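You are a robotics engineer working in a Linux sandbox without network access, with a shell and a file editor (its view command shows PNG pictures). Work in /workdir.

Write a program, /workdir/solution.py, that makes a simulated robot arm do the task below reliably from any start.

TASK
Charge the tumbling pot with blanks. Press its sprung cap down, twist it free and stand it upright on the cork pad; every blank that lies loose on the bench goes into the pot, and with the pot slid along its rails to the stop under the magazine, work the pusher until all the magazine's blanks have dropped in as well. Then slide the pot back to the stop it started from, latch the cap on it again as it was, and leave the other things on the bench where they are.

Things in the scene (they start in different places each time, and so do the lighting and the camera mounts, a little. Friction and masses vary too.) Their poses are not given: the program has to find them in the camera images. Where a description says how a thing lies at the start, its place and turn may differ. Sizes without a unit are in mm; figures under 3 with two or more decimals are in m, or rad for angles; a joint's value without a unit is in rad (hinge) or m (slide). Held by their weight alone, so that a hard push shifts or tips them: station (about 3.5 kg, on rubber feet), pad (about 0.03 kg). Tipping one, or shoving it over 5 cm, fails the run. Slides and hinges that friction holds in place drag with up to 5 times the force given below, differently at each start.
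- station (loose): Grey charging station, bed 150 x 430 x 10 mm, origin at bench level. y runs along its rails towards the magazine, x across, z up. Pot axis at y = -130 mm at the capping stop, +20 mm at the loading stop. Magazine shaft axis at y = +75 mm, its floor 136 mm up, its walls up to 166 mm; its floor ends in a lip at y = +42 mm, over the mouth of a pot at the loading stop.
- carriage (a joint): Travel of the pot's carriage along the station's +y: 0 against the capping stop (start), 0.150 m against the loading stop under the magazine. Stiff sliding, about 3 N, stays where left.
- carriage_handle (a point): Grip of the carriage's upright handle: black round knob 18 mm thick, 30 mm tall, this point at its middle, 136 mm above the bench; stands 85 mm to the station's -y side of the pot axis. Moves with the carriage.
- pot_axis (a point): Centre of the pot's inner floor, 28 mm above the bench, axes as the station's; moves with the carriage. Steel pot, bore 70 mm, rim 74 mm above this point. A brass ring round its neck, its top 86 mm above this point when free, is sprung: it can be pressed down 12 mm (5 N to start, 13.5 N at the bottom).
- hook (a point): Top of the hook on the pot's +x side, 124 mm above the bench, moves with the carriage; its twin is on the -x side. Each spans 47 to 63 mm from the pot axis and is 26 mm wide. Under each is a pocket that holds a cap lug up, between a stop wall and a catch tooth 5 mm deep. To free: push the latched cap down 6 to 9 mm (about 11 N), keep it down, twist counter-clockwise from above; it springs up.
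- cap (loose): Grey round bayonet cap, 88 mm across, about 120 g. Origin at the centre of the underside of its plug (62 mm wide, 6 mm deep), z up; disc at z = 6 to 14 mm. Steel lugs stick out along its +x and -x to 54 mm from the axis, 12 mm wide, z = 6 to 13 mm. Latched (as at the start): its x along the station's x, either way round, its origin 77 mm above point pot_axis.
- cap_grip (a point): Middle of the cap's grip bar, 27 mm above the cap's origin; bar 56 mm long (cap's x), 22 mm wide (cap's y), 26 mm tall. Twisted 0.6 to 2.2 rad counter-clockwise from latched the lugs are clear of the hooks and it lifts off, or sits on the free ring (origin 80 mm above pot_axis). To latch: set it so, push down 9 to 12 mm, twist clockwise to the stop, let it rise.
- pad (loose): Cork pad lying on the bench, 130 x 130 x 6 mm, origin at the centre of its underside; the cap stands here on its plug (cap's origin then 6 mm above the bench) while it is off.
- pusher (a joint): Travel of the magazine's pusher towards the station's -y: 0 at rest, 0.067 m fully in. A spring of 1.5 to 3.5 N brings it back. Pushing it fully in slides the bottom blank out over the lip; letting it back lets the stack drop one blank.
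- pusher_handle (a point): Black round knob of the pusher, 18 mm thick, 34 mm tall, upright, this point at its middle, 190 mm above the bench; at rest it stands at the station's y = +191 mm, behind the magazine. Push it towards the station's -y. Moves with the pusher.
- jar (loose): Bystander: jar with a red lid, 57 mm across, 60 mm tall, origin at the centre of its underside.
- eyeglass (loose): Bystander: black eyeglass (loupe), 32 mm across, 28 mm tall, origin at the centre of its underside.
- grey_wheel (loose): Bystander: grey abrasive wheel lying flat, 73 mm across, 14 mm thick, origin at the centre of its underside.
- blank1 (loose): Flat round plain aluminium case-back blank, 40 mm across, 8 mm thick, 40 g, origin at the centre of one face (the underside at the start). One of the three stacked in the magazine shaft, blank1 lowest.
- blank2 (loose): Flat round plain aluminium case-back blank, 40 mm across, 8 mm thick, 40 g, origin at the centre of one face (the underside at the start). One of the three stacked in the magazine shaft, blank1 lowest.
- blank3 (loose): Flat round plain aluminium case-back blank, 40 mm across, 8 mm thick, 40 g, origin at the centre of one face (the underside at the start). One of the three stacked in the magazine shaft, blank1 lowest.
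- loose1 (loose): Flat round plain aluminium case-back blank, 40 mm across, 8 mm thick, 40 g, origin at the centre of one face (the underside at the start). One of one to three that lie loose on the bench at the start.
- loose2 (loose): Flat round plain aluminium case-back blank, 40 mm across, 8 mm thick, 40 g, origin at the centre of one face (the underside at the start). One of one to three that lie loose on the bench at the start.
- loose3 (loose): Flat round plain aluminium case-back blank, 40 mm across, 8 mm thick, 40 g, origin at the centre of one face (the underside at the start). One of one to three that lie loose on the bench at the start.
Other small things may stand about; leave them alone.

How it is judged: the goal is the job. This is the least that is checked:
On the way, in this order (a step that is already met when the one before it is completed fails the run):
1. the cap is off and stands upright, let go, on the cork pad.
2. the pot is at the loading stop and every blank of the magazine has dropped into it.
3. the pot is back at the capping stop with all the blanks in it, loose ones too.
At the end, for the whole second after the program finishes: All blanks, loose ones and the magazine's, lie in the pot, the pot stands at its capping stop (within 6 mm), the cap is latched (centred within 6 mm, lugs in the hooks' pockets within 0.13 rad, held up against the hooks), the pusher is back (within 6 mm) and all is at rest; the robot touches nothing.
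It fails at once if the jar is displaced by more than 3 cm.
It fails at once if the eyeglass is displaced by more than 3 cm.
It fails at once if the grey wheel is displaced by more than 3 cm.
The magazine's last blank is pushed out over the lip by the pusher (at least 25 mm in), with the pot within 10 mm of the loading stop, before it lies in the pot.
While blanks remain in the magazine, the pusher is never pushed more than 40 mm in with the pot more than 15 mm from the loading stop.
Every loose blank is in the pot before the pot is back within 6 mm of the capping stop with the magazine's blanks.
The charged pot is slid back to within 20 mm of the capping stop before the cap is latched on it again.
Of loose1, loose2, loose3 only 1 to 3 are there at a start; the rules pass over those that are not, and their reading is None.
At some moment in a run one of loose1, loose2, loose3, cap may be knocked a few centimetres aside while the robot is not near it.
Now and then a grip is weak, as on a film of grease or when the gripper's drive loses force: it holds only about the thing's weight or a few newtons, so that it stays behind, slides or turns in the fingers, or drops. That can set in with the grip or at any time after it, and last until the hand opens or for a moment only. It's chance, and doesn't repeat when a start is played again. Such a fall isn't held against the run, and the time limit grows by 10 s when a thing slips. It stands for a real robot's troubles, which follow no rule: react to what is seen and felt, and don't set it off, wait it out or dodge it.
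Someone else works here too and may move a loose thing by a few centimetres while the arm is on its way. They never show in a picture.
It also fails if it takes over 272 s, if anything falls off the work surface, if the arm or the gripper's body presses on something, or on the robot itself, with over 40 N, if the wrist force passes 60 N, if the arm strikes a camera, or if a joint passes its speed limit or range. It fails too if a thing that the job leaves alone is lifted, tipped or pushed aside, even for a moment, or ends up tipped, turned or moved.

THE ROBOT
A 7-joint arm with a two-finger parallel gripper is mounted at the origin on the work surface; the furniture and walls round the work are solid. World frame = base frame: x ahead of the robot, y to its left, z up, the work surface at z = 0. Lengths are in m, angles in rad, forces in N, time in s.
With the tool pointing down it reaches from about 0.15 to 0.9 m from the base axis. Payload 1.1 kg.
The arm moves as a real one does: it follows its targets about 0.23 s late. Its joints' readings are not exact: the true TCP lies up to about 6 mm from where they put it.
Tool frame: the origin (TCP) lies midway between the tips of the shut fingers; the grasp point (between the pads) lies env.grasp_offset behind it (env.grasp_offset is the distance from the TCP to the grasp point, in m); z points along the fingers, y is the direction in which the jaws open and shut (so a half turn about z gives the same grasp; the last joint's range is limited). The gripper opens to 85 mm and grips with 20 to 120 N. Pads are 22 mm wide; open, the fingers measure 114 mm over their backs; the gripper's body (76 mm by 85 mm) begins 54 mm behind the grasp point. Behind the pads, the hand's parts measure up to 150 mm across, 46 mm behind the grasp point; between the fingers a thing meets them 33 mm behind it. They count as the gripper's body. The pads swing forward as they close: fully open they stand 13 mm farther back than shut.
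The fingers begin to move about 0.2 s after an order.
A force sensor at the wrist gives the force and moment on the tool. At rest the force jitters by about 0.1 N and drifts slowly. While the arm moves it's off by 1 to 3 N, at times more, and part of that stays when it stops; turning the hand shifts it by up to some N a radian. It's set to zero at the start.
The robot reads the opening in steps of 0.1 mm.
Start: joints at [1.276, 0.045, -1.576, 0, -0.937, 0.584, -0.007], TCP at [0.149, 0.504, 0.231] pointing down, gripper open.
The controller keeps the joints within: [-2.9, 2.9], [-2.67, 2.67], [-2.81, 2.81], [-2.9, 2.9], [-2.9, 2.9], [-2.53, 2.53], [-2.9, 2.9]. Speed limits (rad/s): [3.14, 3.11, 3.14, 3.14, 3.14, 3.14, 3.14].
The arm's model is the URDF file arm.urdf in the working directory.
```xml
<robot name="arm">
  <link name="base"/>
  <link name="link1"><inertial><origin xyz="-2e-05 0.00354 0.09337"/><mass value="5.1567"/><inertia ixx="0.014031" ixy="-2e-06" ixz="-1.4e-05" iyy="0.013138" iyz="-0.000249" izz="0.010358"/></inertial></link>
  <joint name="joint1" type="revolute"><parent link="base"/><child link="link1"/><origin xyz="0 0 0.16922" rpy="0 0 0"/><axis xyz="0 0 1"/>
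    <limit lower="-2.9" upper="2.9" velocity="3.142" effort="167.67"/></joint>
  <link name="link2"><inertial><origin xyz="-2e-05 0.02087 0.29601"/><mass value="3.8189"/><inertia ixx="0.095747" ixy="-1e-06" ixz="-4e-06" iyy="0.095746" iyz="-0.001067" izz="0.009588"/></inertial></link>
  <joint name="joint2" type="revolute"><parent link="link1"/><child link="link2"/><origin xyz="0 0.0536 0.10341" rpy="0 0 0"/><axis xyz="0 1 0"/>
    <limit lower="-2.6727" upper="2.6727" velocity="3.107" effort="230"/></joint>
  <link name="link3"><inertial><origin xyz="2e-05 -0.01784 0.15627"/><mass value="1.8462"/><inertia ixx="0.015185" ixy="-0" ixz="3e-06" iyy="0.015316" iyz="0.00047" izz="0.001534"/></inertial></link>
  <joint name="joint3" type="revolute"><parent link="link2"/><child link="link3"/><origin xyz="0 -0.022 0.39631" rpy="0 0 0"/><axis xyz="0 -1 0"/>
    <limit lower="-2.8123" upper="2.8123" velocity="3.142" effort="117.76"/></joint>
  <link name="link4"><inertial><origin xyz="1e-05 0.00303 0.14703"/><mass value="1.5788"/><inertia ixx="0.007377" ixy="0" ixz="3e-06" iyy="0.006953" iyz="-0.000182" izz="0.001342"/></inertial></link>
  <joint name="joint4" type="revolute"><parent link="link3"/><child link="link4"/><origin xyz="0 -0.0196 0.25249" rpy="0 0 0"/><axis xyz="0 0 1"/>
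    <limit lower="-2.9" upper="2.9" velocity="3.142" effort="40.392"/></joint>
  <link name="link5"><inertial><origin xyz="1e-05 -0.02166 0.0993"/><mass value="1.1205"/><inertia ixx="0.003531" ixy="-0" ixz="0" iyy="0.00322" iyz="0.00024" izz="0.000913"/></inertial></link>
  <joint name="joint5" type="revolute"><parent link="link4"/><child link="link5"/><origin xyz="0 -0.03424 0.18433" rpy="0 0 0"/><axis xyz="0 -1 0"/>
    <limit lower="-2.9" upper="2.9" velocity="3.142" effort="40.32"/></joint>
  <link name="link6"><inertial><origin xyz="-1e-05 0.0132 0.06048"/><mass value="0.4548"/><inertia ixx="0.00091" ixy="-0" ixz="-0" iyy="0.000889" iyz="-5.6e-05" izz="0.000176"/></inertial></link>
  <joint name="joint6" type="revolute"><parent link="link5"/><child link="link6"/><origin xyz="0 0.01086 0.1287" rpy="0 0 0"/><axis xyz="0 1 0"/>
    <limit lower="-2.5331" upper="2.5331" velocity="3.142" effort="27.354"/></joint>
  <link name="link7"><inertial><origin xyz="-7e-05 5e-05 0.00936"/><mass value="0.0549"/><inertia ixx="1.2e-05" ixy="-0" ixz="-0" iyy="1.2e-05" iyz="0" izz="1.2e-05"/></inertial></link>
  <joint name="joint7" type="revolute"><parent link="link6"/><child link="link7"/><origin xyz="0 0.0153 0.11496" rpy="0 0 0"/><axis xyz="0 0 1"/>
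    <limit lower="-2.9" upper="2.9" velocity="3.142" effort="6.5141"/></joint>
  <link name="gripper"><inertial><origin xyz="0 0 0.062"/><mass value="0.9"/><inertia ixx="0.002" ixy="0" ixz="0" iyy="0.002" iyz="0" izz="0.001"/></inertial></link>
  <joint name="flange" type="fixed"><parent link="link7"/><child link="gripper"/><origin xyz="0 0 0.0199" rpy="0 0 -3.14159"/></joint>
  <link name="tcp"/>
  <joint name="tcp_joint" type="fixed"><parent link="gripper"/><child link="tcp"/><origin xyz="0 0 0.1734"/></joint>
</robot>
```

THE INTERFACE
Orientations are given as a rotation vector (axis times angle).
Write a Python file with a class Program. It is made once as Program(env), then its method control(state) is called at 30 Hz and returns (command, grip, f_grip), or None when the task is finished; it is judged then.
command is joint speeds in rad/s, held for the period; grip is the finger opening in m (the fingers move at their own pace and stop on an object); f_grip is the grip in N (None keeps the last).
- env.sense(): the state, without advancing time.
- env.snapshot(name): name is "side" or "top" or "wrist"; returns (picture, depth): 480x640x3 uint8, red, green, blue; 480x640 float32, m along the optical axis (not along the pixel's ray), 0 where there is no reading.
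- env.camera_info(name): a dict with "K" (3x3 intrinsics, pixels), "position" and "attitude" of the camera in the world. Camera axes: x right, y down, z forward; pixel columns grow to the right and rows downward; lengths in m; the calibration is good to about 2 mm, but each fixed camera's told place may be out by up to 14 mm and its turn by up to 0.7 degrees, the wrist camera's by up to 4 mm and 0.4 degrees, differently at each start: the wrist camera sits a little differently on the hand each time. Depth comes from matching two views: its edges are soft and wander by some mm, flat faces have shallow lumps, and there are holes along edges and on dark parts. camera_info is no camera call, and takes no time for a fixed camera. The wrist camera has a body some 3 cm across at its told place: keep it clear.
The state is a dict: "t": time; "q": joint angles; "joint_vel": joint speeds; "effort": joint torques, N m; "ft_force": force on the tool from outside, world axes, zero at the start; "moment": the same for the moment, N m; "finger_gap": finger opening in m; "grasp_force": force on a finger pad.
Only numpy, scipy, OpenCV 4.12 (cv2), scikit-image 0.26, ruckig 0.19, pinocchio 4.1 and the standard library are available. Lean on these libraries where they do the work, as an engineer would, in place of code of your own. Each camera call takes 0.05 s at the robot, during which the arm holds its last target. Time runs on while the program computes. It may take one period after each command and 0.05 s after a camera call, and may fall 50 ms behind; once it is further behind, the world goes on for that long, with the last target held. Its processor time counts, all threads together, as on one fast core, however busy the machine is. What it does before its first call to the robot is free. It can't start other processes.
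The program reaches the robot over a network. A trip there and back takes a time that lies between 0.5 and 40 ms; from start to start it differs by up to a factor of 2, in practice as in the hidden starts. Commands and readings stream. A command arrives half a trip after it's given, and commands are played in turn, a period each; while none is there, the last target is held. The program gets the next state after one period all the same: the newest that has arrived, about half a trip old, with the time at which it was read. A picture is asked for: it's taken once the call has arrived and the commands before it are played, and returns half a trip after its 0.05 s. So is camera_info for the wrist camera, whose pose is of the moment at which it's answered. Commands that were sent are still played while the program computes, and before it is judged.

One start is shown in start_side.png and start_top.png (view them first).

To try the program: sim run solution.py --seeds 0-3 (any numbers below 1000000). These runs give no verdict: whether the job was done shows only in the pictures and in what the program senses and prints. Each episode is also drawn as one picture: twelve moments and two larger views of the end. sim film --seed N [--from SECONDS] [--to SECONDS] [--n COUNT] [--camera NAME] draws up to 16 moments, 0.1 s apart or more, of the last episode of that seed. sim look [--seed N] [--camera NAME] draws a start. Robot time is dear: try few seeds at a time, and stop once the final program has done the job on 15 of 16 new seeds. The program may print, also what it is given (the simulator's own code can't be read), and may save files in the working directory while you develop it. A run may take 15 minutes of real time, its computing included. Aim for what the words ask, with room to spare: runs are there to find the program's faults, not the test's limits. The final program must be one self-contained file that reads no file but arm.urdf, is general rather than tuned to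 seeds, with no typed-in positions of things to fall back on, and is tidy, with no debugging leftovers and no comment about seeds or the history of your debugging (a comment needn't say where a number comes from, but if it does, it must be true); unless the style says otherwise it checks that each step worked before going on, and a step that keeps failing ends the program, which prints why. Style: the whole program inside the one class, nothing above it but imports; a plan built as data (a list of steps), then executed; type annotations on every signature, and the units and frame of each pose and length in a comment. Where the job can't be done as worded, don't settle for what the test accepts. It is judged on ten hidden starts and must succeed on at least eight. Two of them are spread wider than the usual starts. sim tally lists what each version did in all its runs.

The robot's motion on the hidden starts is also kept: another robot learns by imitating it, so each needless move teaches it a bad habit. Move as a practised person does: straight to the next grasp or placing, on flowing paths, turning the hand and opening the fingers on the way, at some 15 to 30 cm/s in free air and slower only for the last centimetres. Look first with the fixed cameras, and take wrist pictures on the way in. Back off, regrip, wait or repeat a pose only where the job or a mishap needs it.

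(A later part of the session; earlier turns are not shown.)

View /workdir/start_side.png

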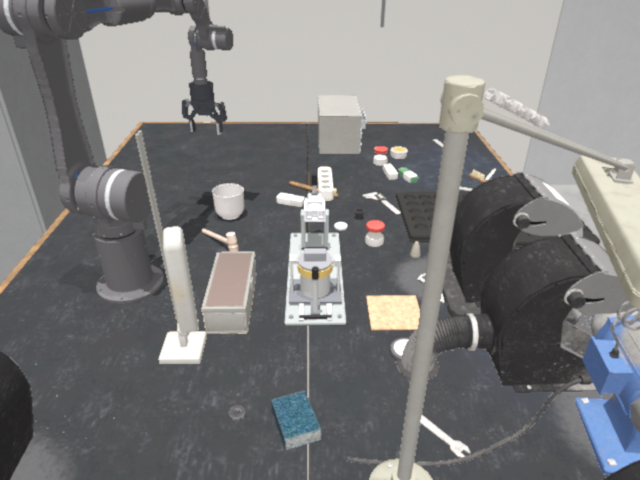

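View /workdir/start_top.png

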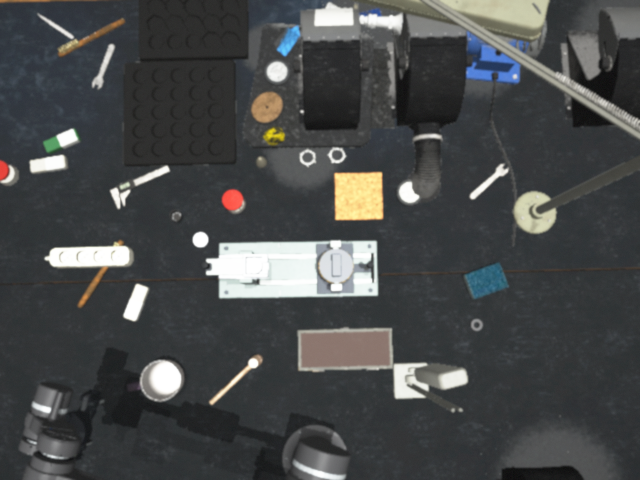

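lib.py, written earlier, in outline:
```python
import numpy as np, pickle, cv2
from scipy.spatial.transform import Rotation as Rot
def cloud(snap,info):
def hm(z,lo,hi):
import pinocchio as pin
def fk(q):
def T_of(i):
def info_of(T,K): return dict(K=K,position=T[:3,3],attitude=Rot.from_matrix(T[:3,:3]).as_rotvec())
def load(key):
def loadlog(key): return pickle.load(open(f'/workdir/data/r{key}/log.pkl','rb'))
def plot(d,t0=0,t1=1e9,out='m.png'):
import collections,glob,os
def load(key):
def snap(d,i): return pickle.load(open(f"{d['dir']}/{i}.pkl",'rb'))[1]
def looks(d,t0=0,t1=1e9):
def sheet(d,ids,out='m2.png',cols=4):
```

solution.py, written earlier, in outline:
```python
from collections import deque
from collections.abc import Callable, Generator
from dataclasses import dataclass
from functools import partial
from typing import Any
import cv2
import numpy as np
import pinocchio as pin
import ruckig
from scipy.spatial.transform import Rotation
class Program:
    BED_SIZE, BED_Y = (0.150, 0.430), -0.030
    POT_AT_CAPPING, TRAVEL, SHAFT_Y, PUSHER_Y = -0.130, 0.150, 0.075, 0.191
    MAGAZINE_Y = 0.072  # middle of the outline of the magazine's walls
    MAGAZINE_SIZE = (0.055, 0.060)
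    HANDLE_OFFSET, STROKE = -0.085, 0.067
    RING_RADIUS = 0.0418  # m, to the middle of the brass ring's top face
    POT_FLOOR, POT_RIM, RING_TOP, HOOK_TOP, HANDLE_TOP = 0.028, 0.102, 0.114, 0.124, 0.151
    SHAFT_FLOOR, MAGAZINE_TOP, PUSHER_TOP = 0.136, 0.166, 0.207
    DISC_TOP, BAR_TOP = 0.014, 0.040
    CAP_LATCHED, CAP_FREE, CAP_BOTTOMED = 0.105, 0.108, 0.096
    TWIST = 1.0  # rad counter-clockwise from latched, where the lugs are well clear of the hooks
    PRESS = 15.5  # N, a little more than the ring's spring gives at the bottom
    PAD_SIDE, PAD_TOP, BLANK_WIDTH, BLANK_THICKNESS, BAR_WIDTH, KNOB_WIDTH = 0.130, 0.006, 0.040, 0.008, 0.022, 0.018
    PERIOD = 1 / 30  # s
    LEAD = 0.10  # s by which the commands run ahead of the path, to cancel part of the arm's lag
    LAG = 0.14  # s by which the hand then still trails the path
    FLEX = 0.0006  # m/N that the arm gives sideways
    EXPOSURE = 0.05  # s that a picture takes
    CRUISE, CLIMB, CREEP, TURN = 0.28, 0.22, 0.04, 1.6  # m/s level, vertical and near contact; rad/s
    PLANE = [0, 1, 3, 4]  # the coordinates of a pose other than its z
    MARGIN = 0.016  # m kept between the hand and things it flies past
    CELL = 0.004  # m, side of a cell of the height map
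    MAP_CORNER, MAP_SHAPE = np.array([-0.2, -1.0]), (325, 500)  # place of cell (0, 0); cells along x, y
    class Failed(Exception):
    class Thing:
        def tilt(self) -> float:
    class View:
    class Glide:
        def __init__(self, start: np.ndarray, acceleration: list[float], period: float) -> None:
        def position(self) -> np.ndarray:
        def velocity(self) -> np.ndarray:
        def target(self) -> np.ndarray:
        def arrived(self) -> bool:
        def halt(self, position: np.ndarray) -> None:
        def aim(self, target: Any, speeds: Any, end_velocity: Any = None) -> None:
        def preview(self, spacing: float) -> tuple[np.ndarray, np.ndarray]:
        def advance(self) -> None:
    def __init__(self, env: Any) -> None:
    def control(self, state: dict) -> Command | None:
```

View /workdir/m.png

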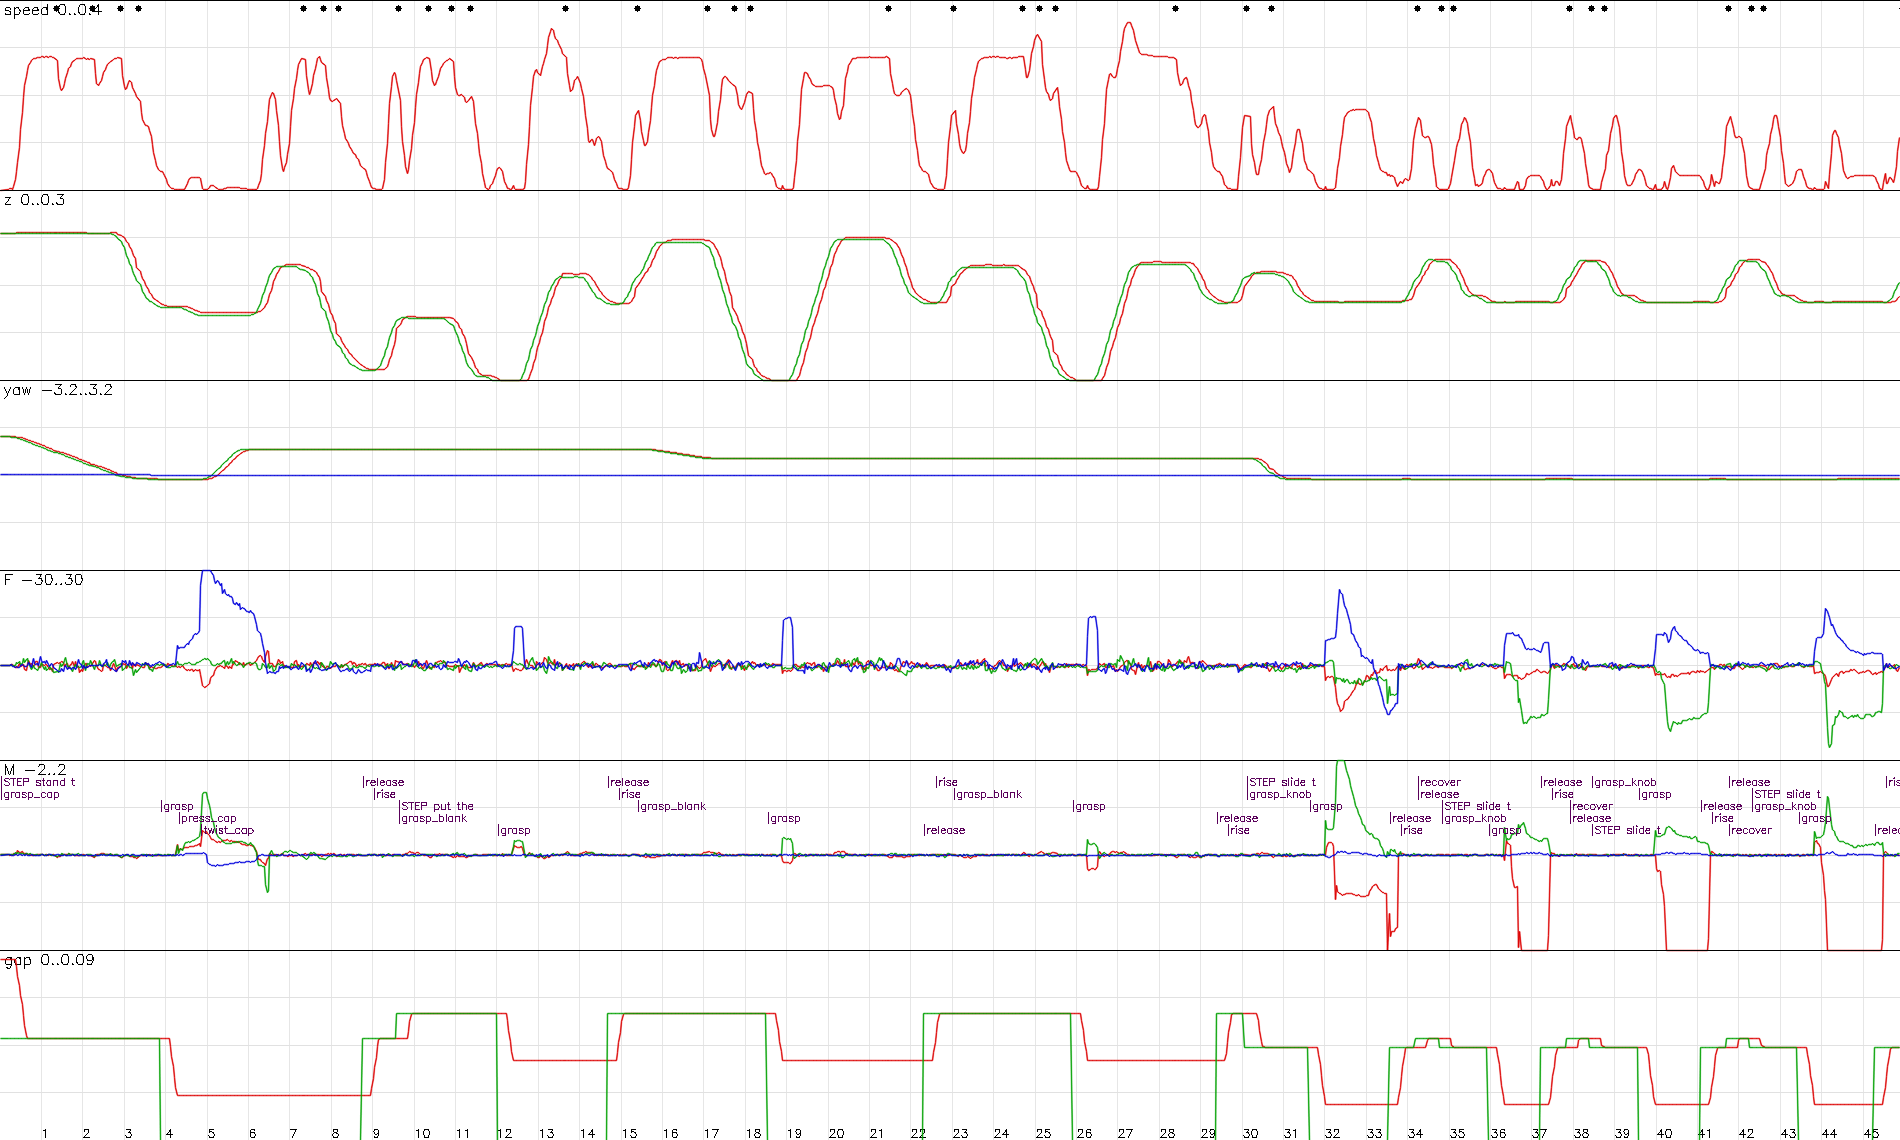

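```bash
cd /workdir; python - <<'E'
from lib import *
import solution
for key in ('0.3638','0.3571'):
  d=load(key)
  p=solution.Program(None);K=d['infos'][0][1]['K'];p.state=d['log'][0][0];p.history.append(p.state);p.prepare_arm()
  X=np.linalg.inv(fk(d['log'][0][0]['q']))@T_of(d['infos'][0][1])
  p.mount=d['mount'][0];p.wrist_rays=(p.pixel_rays(K)@np.float32(X[:3,:3].T))[::2,::2].copy()
  for l in d['looks'][3::2]:
    p.held=l['held'];p.bench=l['bench'];v=p.wrist_view(*snap(d,l['i']),pin.SE3(l['tool']));c=l['things']['mag']['place']
    q=v.points[np.isfinite(v.points[...,2])];xy=p.turned(q[:,:2]-c,-l['yaw'])+[0,.072]
    m=(abs(xy[:,0])<.065)&(xy[:,1]<-.2)&(xy[:,1]>-.3)
    bed=xy[m&(abs(q[:,2]-.01)<.0015)];be=xy[m&(abs(q[:,2])<.0015)]
    if len(bed)>50 and len(be)>50:
        e=np.percentile(bed[:,1],1);print(l['i'],len(bed),e.round(4),np.percentile(be[:,1],99).round(4),(abs(be[:,1]-e)<.008).sum(),'pot',(p.turned(l['things']['pot']['place']-c,-l['yaw'])[1]+.072).round(4))
trace(d,31.8,33.9,3)
E
```

```text
5 99 -0.2427 -0.2519 3 pot -0.1282
7 708 -0.2423 -0.2485 59 pot -0.1298
15 131 -0.2414 -0.2518 0 pot -0.1301
17 664 -0.2431 -0.2485 81 pot -0.1306
19 1672 -0.245 -0.2451 551 pot -0.1306
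21 683 -0.2437 -0.2466 185 pot -0.1312
23 179 -0.2401 -0.2533 0 pot -0.1312
27 617 -0.2436 -0.2509 34 pot -0.1301
30 1111 -0.2429 -0.2473 207 pot -0.1301
32 1296 -0.2415 -0.2506 1 pot 0.0255
34 839 -0.2419 -0.2494 35 pot 0.0257
36 1205 -0.2396 -0.2485 4 pot 0.0232
42 708 -0.241 -0.2518 0 pot 0.0204
44 937 -0.2444 -0.2473 264 pot -0.1363
46 590 -0.2448 -0.2475 176 pot -0.1322
48 918 -0.2446 -0.2477 256 pot -0.1313
50 643 -0.2444 -0.2489 120 pot -0.1313
56 459 -0.2437 -0.249 48 pot -0.1312
58 514 -0.2423 -0.2479 56 pot -0.1295
60 706 -0.2423 -0.248 67 pot -0.1295
62 423 -0.2426 -0.2481 41 pot -0.129
64 681 -0.2422 -0.2481 59 pot -0.1296
5 697 -0.244 -0.2501 55 pot -0.131
11 740 -0.241 -0.2441 212 pot -0.131
13 646 -0.2458 -0.2498 120 pot -0.1334
19 453 -0.2424 -0.2506 8 pot -0.1298
26 603 -0.2418 -0.248 50 pot -0.129
28 704 -0.2362 -0.2434 44 pot 0.0252
30 484 -0.2237 -0.232 20 pot 0.0377
32 364 -0.2243 -0.2309 54 pot 0.0381
31.82 ref 471.3 -217.0 h127.0 -0.135 err 0.3 -0.2 1.3 0.000 -0.001 F [ 0.  -0.5 -0.1] M [-0.01 -0.01 -0.  ] gap 43.9 0
31.92 ref 471.3 -217.0 h127.0 -0.135 err 0.5 -0.3 1.1 0.000 -0.001 F [-0.3 -0.1 -0.2] M [-0.   -0.01  0.  ] gap 30.7 0
32.02 ref 471.3 -217.0 h127.0 -0.135 err 0.7 -0.6 1.2 -0.000 -0.002 F [-4.9  0.6  7.7] M [ 0.02  0.73 -0.04] gap 16.6 37
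32.12 ref 472.1 -216.1 h127.0 -0.135 err -0.1 -1.6 1.2 -0.000 -0.002 F [-3.8  1.4  8.2] M [ 0.26  0.54 -0.05] gap 16.6 37
32.22 ref 474.0 -209.7 h127.0 -0.135 err -2.0 -7.9 1.1 -0.002 -0.002 F [-3.8  0.8  8.5] M [ 0.18  0.59 -0.02] gap 16.6 37
32.32 ref 475.9 -196.1 h127.0 -0.135 err -3.4 -19.1 1.1 -0.006 -0.001 F [-12.2  -4.3  16.2] M [-0.76  2.16  0.07] gap 16.6 38
32.42 ref 477.8 -179.4 h127.0 -0.135 err -4.2 -26.6 1.0 -0.007 0.003 F [-13.9  -5.4  22.4] M [-0.85  2.41  0.07] gap 16.6 38
32.52 ref 479.8 -162.6 h127.0 -0.135 err -4.4 -28.6 1.1 -0.007 0.005 F [-10.9  -4.4  17.4] M [-0.8   1.77  0.05] gap 16.6 38
32.62 ref 481.7 -145.8 h127.0 -0.135 err -4.3 -28.9 1.2 -0.006 0.005 F [-9.6 -5.7 12.8] M [-0.81  1.46  0.02] gap 16.6 37
32.72 ref 483.6 -128.9 h127.0 -0.135 err -4.2 -29.1 1.3 -0.005 0.004 F [-7.6 -4.9  8.5] M [-0.83  1.15  0.05] gap 16.6 37
32.82 ref 485.5 -112.1 h127.0 -0.135 err -4.1 -29.1 1.3 -0.005 0.003 F [-5.8 -4.4  5.7] M [-0.84  0.87  0.04] gap 16.6 37
32.92 ref 487.4 -95.4 h127.0 -0.135 err -4.0 -29.1 1.4 -0.005 0.003 F [-6.2 -6.6  3. ] M [-0.88  0.65  0.02] gap 16.6 36
33.02 ref 489.3 -81.4 h127.0 -0.135 err -3.9 -26.3 1.4 -0.005 0.002 F [-3.4 -5.2  2.4] M [-0.86  0.5   0.03] gap 16.6 36
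33.12 ref 491.2 -74.3 h127.0 -0.135 err -3.9 -18.1 1.4 -0.004 0.002 F [-3.1 -4.1  0.5] M [-0.7   0.45  0.01] gap 16.6 36
33.22 ref 491.9 -71.4 h127.0 -0.135 err -3.3 -10.4 1.4 -0.002 0.003 F [-1.7 -4.3 -2.6] M [-0.62  0.35 -0.02] gap 16.6 36
33.32 ref 492.3 -68.5 h127.0 -0.135 err -3.0 -7.4 1.5 -0.002 0.003 F [-2.4 -3.6 -6.8] M [-0.73  0.28  0.  ] gap 16.6 35
33.42 ref 492.6 -65.5 h127.0 -0.135 err -2.9 -6.3 1.5 -0.002 0.002 F [ -1.   -4.8 -11.7] M [-0.79  0.08 -0.01] gap 16.6 35
33.52 ref 493.0 -62.5 h127.0 -0.135 err -2.8 -5.8 1.6 -0.001 0.001 F [ -1.6 -12.  -15.7] M [-2.04  0.08 -0.01] gap 16.6 35
33.62 ref 492.7 -60.5 h127.0 -0.135 err -2.3 -4.9 1.6 -0.002 0.001 F [ -1.6  -9.2 -14.2] M [-1.6   0.11 -0.  ] gap 16.6 35
33.72 ref 491.7 -62.8 h127.0 -0.135 err -1.1 -0.2 1.5 -0.001 0.001 F [ -1.4  -9.2 -12.1] M [-1.55  0.06 -0.  ] gap 16.6 35
33.82 ref 490.7 -66.5 h127.0 -0.135 err 0.1 4.6 1.9 -0.001 -0.001 F [-1.6  0.2 -1. ] M [ 0.03  0.07 -0.01] gap 25.0 0
```

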